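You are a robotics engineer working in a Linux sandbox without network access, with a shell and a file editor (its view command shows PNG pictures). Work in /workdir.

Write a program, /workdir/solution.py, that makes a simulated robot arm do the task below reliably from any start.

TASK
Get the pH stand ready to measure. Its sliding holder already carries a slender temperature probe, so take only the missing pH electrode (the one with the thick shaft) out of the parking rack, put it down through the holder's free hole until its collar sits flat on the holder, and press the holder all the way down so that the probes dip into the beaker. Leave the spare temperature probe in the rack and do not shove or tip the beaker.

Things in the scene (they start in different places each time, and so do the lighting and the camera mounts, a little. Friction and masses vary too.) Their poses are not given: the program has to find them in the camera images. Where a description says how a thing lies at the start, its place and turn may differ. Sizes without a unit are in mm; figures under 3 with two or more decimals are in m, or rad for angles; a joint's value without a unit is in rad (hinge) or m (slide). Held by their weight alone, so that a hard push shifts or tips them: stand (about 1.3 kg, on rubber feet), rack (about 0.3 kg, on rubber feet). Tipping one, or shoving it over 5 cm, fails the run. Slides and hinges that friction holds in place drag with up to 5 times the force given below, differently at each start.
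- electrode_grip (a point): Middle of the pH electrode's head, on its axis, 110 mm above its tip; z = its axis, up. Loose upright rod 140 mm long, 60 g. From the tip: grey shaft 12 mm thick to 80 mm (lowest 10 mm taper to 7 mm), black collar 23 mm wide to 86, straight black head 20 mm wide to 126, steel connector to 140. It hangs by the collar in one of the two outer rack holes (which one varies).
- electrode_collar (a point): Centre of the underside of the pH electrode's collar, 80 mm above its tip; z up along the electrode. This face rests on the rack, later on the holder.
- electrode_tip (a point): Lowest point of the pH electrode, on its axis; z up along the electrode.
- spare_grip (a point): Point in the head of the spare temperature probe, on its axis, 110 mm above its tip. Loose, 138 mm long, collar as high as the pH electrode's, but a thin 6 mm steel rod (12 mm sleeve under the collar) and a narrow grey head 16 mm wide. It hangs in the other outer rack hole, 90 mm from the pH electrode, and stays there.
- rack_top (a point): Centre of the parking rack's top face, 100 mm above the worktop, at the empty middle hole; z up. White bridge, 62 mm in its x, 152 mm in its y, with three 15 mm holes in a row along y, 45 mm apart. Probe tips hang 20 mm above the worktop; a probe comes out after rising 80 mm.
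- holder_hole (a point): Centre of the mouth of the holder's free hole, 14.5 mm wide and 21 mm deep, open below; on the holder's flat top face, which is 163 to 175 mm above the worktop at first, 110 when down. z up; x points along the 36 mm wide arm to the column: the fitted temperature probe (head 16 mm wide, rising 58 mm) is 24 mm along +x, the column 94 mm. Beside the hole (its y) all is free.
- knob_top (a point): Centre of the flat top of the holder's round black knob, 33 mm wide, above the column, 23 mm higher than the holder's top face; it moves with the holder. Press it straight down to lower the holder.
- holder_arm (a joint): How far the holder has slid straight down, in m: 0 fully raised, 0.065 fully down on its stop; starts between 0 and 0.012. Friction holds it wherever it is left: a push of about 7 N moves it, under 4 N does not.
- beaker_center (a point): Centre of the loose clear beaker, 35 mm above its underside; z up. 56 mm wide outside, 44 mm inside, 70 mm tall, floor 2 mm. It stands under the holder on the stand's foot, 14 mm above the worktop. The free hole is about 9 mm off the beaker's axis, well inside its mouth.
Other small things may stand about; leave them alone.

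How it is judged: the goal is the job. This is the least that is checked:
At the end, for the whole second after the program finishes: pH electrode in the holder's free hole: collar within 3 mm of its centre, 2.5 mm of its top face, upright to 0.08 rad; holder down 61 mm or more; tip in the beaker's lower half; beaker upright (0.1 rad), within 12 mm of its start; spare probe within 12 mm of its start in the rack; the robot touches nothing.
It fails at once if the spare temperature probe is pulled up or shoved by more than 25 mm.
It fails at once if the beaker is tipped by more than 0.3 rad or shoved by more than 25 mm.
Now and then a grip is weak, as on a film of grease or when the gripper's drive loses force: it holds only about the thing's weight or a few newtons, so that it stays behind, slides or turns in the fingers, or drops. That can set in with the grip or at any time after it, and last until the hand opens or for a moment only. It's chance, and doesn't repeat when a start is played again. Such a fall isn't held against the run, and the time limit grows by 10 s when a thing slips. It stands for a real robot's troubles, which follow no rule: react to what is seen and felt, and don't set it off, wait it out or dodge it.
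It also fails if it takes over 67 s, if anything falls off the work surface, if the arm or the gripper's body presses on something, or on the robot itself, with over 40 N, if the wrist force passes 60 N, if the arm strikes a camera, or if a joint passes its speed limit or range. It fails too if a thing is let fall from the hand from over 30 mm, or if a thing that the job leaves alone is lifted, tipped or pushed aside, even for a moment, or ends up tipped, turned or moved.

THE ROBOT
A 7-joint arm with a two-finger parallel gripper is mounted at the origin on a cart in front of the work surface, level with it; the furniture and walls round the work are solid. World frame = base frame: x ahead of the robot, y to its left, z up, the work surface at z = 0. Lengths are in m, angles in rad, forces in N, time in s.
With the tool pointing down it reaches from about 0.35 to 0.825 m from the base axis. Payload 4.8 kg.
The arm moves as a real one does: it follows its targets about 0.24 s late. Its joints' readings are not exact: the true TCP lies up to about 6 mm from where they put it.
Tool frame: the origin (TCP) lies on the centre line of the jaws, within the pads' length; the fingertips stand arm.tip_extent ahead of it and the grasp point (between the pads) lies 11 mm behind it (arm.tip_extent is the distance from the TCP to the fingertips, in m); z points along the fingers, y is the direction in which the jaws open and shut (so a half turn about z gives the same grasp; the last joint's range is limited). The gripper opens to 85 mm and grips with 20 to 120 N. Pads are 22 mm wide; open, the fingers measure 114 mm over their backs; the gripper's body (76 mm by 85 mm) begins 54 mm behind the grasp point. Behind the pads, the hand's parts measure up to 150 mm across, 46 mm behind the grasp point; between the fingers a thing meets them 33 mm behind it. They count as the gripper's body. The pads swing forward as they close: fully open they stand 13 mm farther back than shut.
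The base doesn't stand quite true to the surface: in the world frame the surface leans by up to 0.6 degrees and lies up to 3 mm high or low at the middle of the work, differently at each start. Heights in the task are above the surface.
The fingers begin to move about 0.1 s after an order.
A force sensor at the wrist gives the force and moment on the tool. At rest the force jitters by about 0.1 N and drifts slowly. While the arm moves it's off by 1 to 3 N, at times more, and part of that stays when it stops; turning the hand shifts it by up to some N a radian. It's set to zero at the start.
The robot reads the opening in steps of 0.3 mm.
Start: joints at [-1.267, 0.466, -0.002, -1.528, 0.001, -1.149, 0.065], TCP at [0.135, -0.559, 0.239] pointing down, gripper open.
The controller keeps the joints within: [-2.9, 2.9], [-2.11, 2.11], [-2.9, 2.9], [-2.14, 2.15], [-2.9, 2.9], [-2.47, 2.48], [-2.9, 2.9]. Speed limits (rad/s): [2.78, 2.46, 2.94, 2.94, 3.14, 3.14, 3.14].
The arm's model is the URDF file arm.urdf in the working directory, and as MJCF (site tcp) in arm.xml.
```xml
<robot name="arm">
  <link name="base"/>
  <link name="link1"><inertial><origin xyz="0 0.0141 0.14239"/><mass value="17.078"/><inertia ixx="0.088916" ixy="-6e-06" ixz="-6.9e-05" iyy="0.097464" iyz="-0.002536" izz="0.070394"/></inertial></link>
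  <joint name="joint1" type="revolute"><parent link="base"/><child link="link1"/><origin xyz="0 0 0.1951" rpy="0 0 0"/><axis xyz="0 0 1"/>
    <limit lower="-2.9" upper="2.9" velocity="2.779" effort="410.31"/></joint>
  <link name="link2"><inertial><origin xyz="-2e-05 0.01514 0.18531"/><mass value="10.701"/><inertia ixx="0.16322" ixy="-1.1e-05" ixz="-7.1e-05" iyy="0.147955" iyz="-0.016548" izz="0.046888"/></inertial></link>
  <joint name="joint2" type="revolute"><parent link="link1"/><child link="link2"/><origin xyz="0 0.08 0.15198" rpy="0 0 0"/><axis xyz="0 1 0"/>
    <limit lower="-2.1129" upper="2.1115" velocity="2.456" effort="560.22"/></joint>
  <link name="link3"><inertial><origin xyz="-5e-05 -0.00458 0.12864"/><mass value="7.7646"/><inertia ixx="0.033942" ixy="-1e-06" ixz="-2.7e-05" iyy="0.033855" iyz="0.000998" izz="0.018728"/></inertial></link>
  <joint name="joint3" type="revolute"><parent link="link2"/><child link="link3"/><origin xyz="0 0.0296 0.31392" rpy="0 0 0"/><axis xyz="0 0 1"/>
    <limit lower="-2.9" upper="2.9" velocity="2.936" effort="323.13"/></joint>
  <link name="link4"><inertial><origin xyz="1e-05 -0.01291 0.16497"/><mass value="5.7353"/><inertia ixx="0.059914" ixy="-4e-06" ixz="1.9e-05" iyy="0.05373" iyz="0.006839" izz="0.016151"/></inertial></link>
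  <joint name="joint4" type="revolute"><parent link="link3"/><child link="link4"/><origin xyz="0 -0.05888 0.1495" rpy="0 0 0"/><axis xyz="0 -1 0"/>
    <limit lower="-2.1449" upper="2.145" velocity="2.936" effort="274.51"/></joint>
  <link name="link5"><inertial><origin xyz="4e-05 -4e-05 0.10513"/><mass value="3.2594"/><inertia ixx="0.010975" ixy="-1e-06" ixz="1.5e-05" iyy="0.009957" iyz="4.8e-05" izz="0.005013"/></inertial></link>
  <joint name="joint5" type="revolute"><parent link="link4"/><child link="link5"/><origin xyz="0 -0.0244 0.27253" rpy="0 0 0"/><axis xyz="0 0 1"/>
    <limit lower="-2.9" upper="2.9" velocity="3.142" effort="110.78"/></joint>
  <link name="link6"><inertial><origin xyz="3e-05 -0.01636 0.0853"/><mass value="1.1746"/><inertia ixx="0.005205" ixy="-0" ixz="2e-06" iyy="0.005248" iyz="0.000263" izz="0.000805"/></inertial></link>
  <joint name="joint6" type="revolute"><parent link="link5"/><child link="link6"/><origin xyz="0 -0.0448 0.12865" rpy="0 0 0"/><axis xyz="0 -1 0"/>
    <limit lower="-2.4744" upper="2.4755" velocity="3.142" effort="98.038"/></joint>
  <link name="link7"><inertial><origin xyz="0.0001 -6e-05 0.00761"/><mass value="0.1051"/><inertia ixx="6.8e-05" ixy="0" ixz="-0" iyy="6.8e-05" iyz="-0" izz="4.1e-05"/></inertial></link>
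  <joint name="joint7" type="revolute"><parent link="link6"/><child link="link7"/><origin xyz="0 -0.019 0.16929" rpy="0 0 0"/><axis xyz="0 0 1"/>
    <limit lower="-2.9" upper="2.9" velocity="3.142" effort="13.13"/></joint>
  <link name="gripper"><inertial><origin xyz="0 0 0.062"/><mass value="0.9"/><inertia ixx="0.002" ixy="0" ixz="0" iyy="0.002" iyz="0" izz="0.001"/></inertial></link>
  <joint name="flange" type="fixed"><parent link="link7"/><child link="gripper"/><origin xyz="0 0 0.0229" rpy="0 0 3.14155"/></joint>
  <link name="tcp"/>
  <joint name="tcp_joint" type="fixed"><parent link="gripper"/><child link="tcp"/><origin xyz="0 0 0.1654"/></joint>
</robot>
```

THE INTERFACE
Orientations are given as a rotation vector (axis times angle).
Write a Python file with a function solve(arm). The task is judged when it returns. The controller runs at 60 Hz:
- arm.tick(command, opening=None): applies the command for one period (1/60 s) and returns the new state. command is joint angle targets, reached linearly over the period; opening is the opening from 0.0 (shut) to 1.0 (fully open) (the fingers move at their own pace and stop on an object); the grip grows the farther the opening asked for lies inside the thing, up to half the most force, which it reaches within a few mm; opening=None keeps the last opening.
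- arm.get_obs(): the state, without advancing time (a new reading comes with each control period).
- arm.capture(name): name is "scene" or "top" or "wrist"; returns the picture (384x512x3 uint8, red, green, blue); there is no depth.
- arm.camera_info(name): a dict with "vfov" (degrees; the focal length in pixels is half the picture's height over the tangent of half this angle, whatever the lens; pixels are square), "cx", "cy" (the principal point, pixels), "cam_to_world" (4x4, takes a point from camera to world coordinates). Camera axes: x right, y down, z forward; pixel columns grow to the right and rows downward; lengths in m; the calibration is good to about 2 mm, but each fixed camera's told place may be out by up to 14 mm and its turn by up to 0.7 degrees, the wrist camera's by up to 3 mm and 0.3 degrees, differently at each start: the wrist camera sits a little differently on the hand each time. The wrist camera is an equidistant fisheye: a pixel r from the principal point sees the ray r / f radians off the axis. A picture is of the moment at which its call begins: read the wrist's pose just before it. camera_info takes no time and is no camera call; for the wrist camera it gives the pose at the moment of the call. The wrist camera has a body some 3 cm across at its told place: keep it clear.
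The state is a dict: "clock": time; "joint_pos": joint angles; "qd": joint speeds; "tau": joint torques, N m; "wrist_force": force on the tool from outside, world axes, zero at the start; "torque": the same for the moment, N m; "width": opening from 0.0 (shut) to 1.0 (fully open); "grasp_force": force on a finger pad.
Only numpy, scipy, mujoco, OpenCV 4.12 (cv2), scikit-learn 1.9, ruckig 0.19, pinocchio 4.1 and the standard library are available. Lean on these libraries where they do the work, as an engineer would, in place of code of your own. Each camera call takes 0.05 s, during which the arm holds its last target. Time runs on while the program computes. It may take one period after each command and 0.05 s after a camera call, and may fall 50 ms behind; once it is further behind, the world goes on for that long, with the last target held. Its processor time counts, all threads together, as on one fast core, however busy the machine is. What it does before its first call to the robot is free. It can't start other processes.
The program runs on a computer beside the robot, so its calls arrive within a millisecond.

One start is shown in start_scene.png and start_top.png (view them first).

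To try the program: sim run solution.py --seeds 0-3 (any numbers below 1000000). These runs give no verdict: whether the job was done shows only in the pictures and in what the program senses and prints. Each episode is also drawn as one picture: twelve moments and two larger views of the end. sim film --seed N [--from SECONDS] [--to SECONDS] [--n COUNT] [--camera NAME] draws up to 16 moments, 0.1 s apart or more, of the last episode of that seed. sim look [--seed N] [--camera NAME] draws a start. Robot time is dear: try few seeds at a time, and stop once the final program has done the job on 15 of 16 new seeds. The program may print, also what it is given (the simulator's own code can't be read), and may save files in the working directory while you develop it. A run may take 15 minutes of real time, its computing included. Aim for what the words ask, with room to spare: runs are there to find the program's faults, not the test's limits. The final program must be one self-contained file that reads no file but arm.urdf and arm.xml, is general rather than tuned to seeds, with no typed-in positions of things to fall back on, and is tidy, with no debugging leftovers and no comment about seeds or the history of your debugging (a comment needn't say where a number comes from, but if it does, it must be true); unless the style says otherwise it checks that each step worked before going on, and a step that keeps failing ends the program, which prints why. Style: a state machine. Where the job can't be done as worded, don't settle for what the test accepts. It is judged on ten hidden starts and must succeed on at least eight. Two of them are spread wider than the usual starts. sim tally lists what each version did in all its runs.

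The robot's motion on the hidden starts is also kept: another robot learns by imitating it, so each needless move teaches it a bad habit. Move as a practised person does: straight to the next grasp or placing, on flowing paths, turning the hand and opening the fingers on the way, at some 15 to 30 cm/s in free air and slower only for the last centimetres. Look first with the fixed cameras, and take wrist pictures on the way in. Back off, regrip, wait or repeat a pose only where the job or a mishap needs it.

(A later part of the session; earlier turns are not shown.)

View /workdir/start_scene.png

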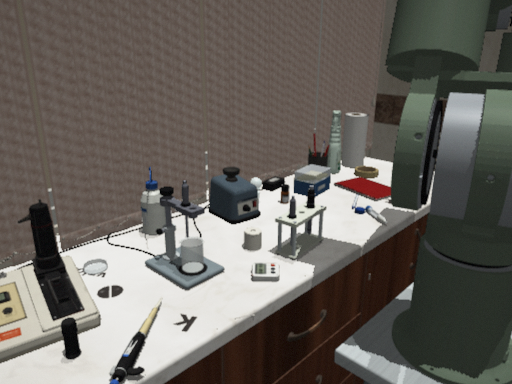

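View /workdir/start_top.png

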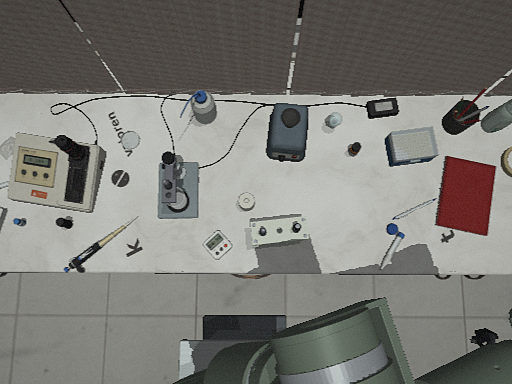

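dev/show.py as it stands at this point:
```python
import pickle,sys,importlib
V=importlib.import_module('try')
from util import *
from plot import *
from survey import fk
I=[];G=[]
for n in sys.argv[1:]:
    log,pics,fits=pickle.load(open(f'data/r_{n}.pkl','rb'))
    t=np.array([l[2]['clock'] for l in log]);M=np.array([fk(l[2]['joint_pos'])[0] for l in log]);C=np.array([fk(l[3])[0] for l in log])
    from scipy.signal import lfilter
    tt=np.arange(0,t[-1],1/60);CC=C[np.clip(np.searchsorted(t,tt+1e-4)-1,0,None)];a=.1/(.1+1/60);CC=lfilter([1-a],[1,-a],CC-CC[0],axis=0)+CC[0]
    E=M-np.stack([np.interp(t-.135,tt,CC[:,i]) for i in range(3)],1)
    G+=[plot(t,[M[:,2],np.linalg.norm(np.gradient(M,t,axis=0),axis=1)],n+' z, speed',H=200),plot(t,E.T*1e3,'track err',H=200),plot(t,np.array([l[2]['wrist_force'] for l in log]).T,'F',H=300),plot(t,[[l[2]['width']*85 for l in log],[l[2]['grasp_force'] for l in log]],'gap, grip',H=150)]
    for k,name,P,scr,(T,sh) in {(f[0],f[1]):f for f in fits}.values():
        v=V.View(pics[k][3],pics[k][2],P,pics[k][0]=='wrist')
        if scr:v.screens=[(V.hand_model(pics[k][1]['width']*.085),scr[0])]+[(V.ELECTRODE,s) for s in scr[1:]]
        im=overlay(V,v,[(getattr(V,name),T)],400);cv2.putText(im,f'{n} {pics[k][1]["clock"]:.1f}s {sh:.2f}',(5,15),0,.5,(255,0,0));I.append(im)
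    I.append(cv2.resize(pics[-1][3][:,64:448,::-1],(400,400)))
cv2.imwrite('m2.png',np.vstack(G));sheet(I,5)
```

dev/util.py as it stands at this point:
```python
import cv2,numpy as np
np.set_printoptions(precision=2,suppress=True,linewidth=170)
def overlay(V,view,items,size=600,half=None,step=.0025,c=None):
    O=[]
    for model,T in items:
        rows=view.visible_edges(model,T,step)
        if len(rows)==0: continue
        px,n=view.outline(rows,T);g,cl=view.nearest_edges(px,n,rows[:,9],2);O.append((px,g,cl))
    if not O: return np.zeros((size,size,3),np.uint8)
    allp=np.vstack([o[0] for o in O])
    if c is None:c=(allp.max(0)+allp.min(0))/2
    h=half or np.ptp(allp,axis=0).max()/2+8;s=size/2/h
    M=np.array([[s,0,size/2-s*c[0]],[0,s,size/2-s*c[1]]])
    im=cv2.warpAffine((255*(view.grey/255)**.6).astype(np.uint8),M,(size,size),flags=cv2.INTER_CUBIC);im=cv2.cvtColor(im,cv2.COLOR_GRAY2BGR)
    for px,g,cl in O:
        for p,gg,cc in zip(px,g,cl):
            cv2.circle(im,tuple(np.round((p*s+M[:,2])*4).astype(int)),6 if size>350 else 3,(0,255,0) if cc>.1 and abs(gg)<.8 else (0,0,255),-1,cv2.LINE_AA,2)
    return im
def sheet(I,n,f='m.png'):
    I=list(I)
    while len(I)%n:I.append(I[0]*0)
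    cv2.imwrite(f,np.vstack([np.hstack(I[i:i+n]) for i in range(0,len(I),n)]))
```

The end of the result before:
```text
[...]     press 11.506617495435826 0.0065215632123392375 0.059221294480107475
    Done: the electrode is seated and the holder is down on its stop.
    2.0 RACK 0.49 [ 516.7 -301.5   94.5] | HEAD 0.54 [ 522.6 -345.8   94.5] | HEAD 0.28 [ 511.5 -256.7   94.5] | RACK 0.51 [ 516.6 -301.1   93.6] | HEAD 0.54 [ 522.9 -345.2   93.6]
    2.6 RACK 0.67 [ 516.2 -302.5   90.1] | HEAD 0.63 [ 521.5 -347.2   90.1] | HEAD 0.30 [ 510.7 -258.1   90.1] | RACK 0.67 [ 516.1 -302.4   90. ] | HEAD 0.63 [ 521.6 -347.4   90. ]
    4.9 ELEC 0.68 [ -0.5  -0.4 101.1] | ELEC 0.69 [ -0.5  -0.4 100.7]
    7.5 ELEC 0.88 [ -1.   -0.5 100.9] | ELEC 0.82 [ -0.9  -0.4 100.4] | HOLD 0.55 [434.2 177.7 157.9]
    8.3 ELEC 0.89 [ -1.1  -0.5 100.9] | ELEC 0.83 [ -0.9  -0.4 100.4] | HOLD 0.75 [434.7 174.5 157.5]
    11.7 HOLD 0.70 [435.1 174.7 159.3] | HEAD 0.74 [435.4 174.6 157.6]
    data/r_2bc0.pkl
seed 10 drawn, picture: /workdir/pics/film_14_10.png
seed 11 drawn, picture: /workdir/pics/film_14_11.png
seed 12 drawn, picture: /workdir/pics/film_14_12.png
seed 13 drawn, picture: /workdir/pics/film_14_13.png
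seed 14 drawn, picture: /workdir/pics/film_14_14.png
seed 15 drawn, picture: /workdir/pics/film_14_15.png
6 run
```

```bash
cd /workdir; python dev/show.py 8bf5 2bc0
```

View /workdir/m.png

View /workdir/m2.png

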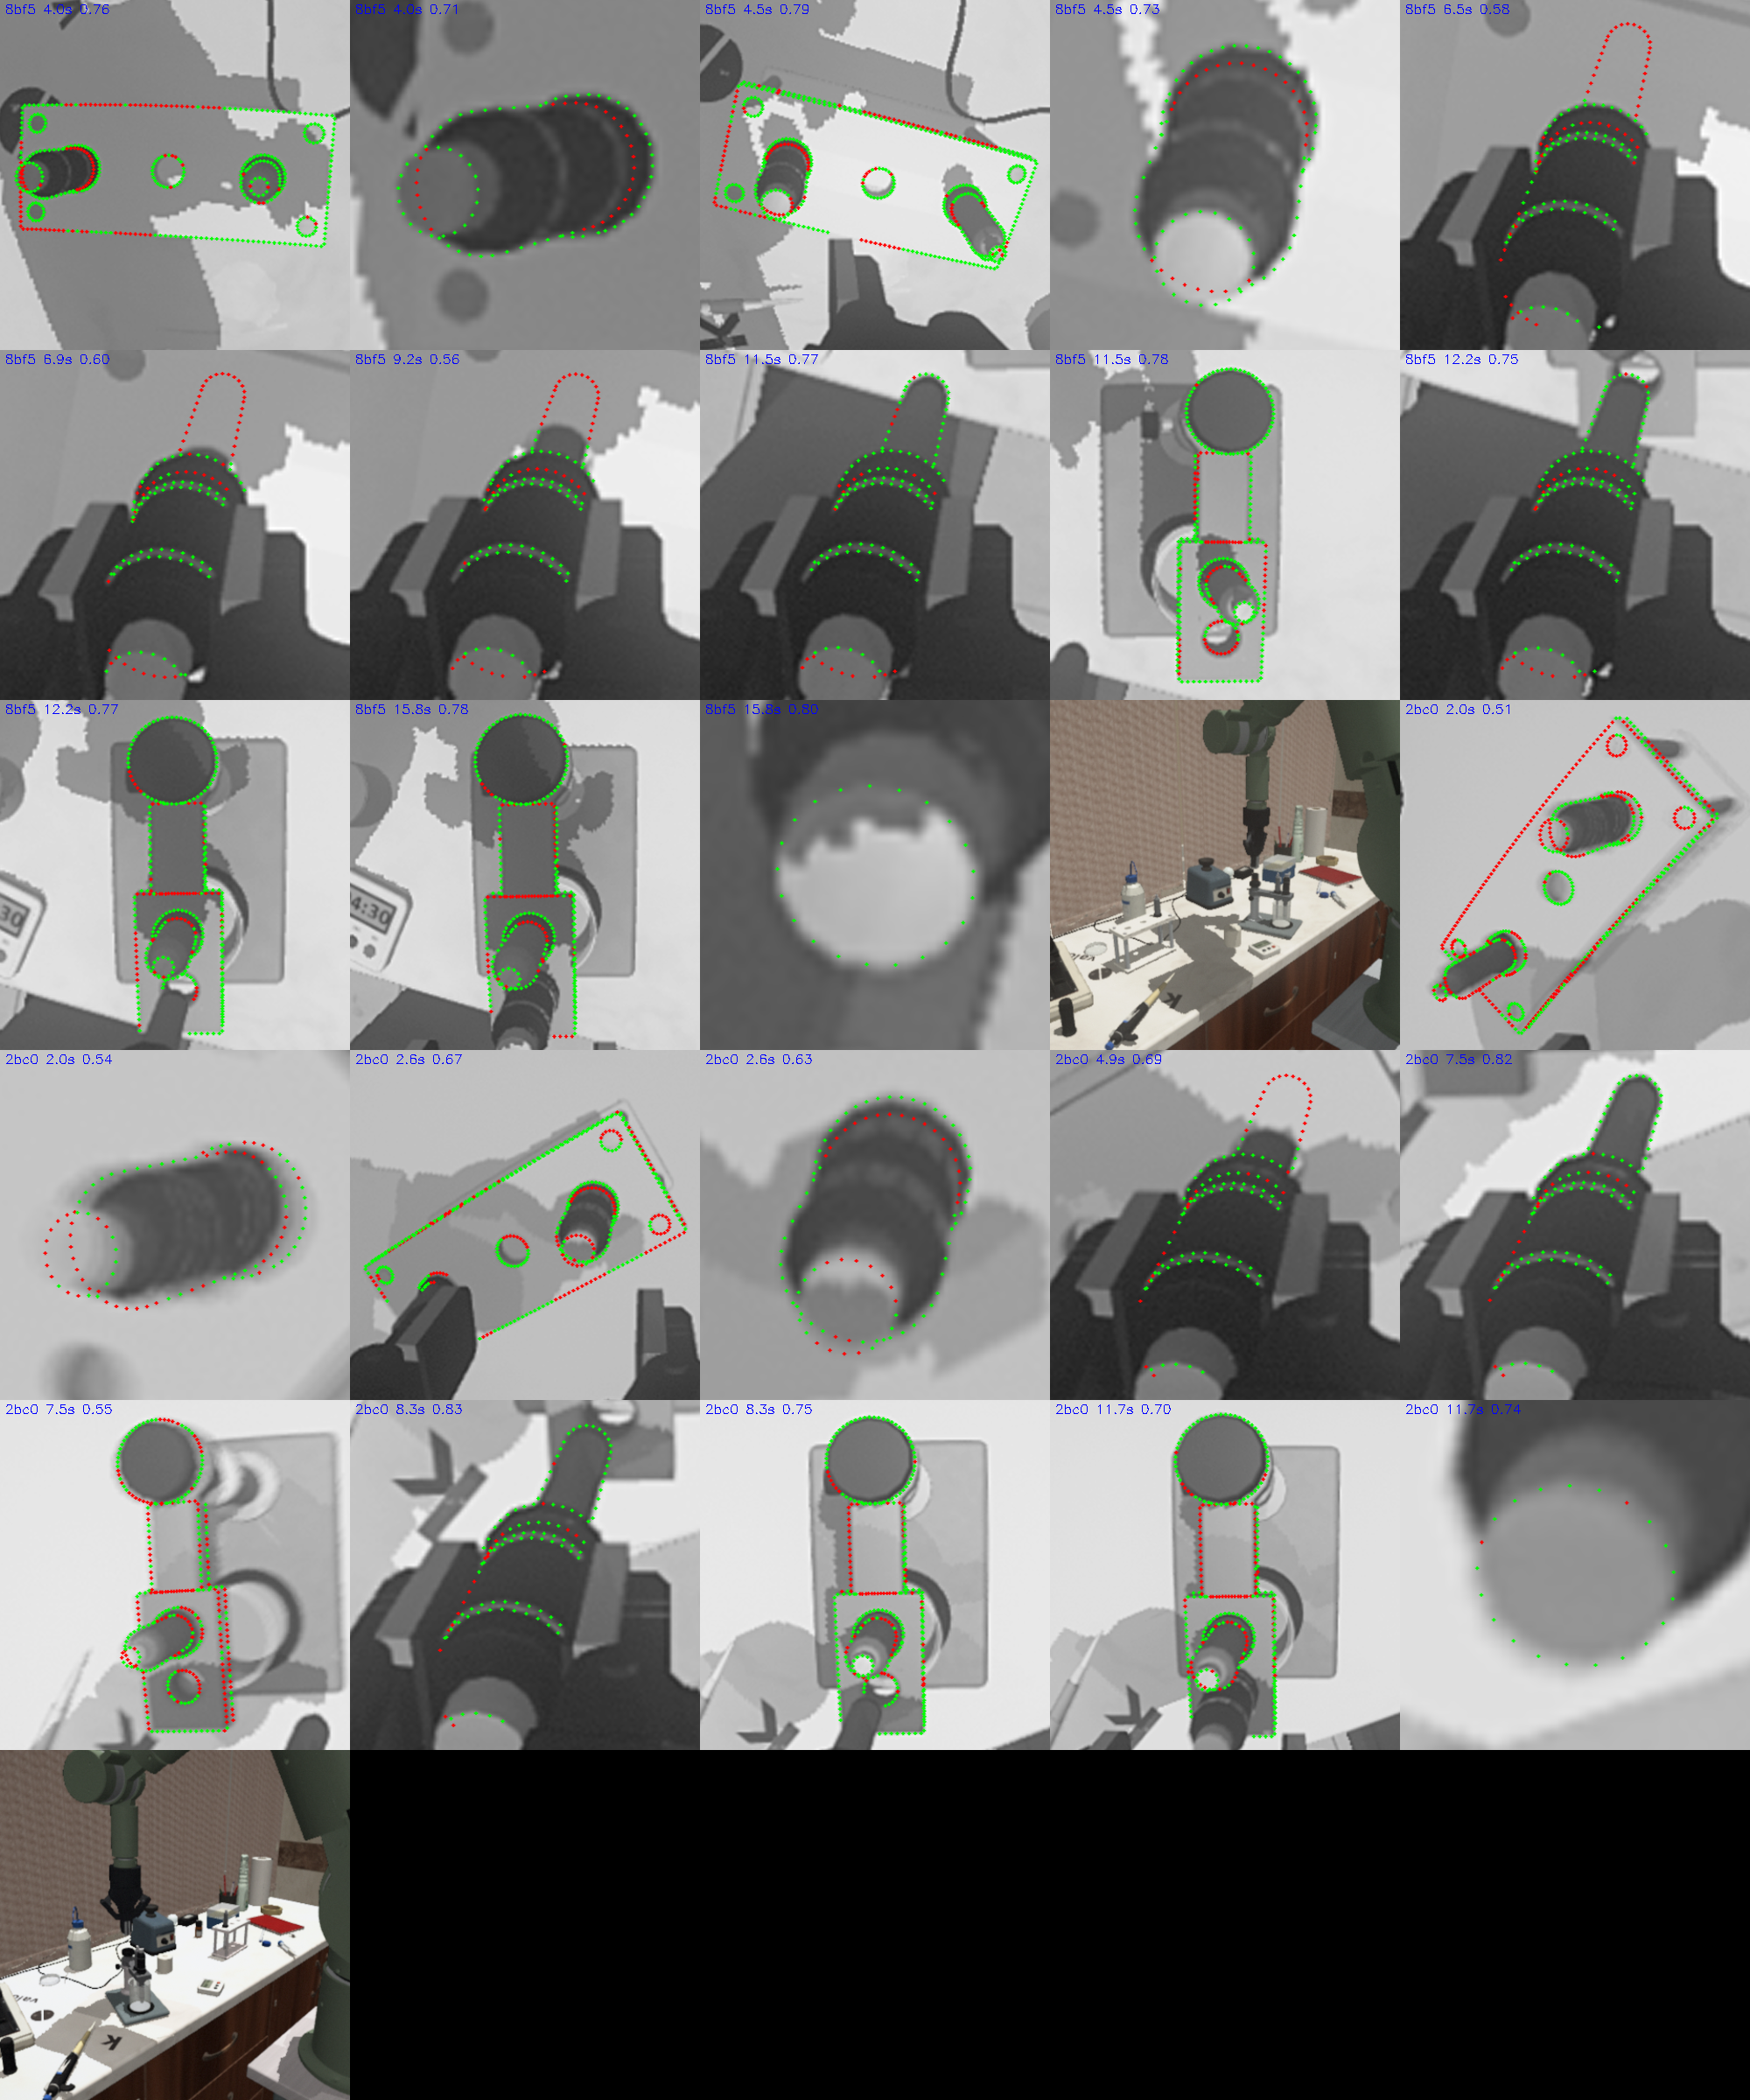

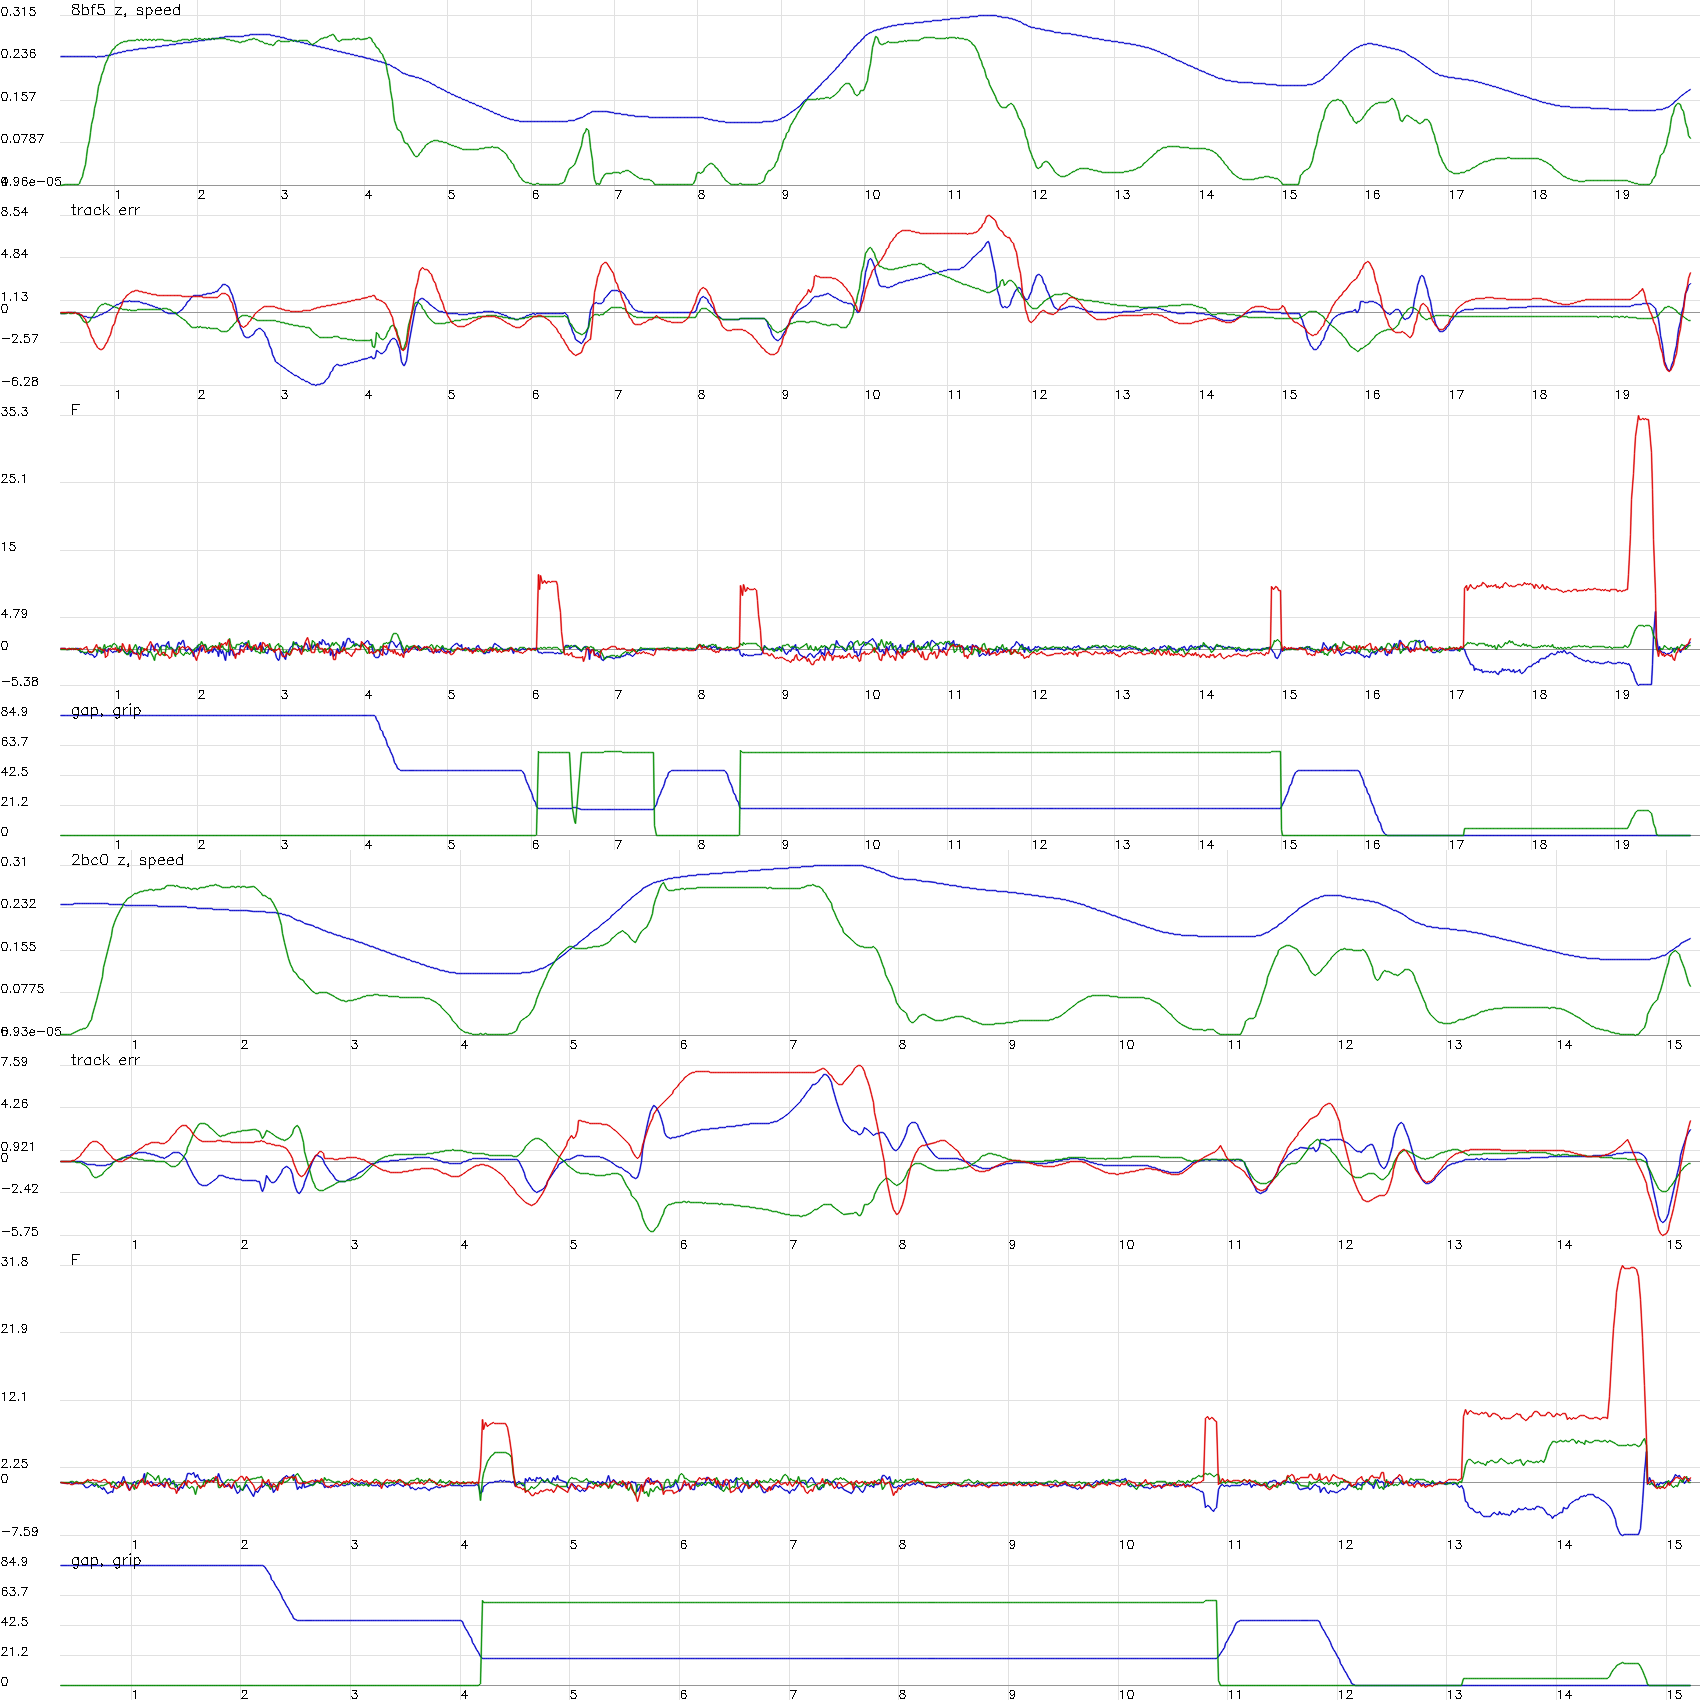

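```bash
cd /workdir; cat > dev/k.py <<'E'
import pickle,sys,importlib,glob
V=importlib.import_module('try');globals().update({k:getattr(V,k) for k in 'Rod Mark Block View pose apply'.split()})
from util import *
D=dict(x0=-19.7,x1=41,th=12,hole=14.5,k0=11.5,k1=19,pc=20.3,pch=6,ph=44,pw=15.3,cw=6.7,ch=58,sw=9,rt=8,ec=22.3,ech=6,eh=44,ew=20,ecw=12.5,ect=58,mh=15.3,r1=12.2,r2=38.2)
def probe(x,y,D):return [Rod(x,y,0,D['pch'],D['pc'],1),Rod(x,y,0,D['ph'],D['pw']),Mark(x,y,D['ch'],D['cw'])]
def head(y,D):return [Rod(0,y,0,D['ech'],D['ec'],1),Rod(0,y,0,D['eh'],D['ew'],1),Mark(0,y,D['ect'],D['ecw'])]
def models(D):
    return dict(HOLDER=[Block((D['x0'],D['x1']),(-18,18),(-D['th'],0)),Block((D['x1'],78),(-11,11),(-D['th'],0)),Mark(0,0,0,D['hole']),Rod(94,0,D['k0'],D['k1'],33,1),*probe(24,0,D)],
    RACK=[Block((-31,31),(-76,76),(-D['rt'],0)),Mark(0,0,0,D['mh']),*[Mark(x*22,y*67,1,D['sw']) for x in(-1,1) for y in(-1,1)],*probe(0,-45,D),*head(45,D)],
    ELECTRODE=[*head(0,D),Rod(0,0,-70,0,12),*[Mark(0,0,z+1.2*s,20.3,s) for z in(D['r1'],D['r2']) for s in(-1,1)]])
S=[]
for f in glob.glob('data/r_*'):
    log,pics,fits=pickle.load(open(f,'rb'))
    F=list({(f[0],f[1]):f for f in fits}.values())
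    for n in('HOLDER','RACK','ELECTRODE'):
        for k,name,P,scr,(T,sh) in [f for f in F if f[1]==n and f[4][1]>(.76 if n=='ELECTRODE' else .66)][:2]:
            v=View(pics[k][3],pics[k][2],P,True);v.screens=[(V.hand_model(pics[k][1]['width']*.085),scr[0])]+[(V.ELECTRODE,s) for s in scr[1:]];S.append((n,v,T))
def score(D):
    M=models(D);tot=0
    for k,v,T in S:
        T,_=v.fit(M[k],T,[.001,.001,.0003,.005,.02,0] if k=='ELECTRODE' else [.01,.01,.01,0,0,.1],(2,1.5))
        rows=v.visible_edges(M[k],T,.0015);px,n=v.outline(rows,T);g,cl=v.nearest_edges(px,n,rows[:,9],2);tot+=np.mean(cl*np.exp(-(g/.7)**2))
    return tot/len(S)
b=score(D);print(len(S),b)
for st in(1,1,.5,.5,.25):
    for k in D:
        for sg in(1,-1):
            E=dict(D);E[k]+=sg*st;s=score(E)
            if s>b+2e-4:b,D=s,E;break
print(b,D)
E
python dev/k.py
```

```text
41 0.6415435605753886
0.6963683810184089 {'x0': -18.95, 'x1': 40.75, 'th': 12, 'hole': 14.25, 'k0': 13.5, 'k1': 17, 'pc': 20.3, 'pch': 6, 'ph': 43, 'pw': 15.3, 'cw': 6.7, 'ch': 57, 'sw': 9.25, 'rt': 10.5, 'ec': 22.05, 'ech': 6.25, 'eh': 46.0, 'ew': 22.0, 'ecw': 11.25, 'ect': 59.5, 'mh': 15.3, 'r1': 12.2, 'r2': 38.2}
```

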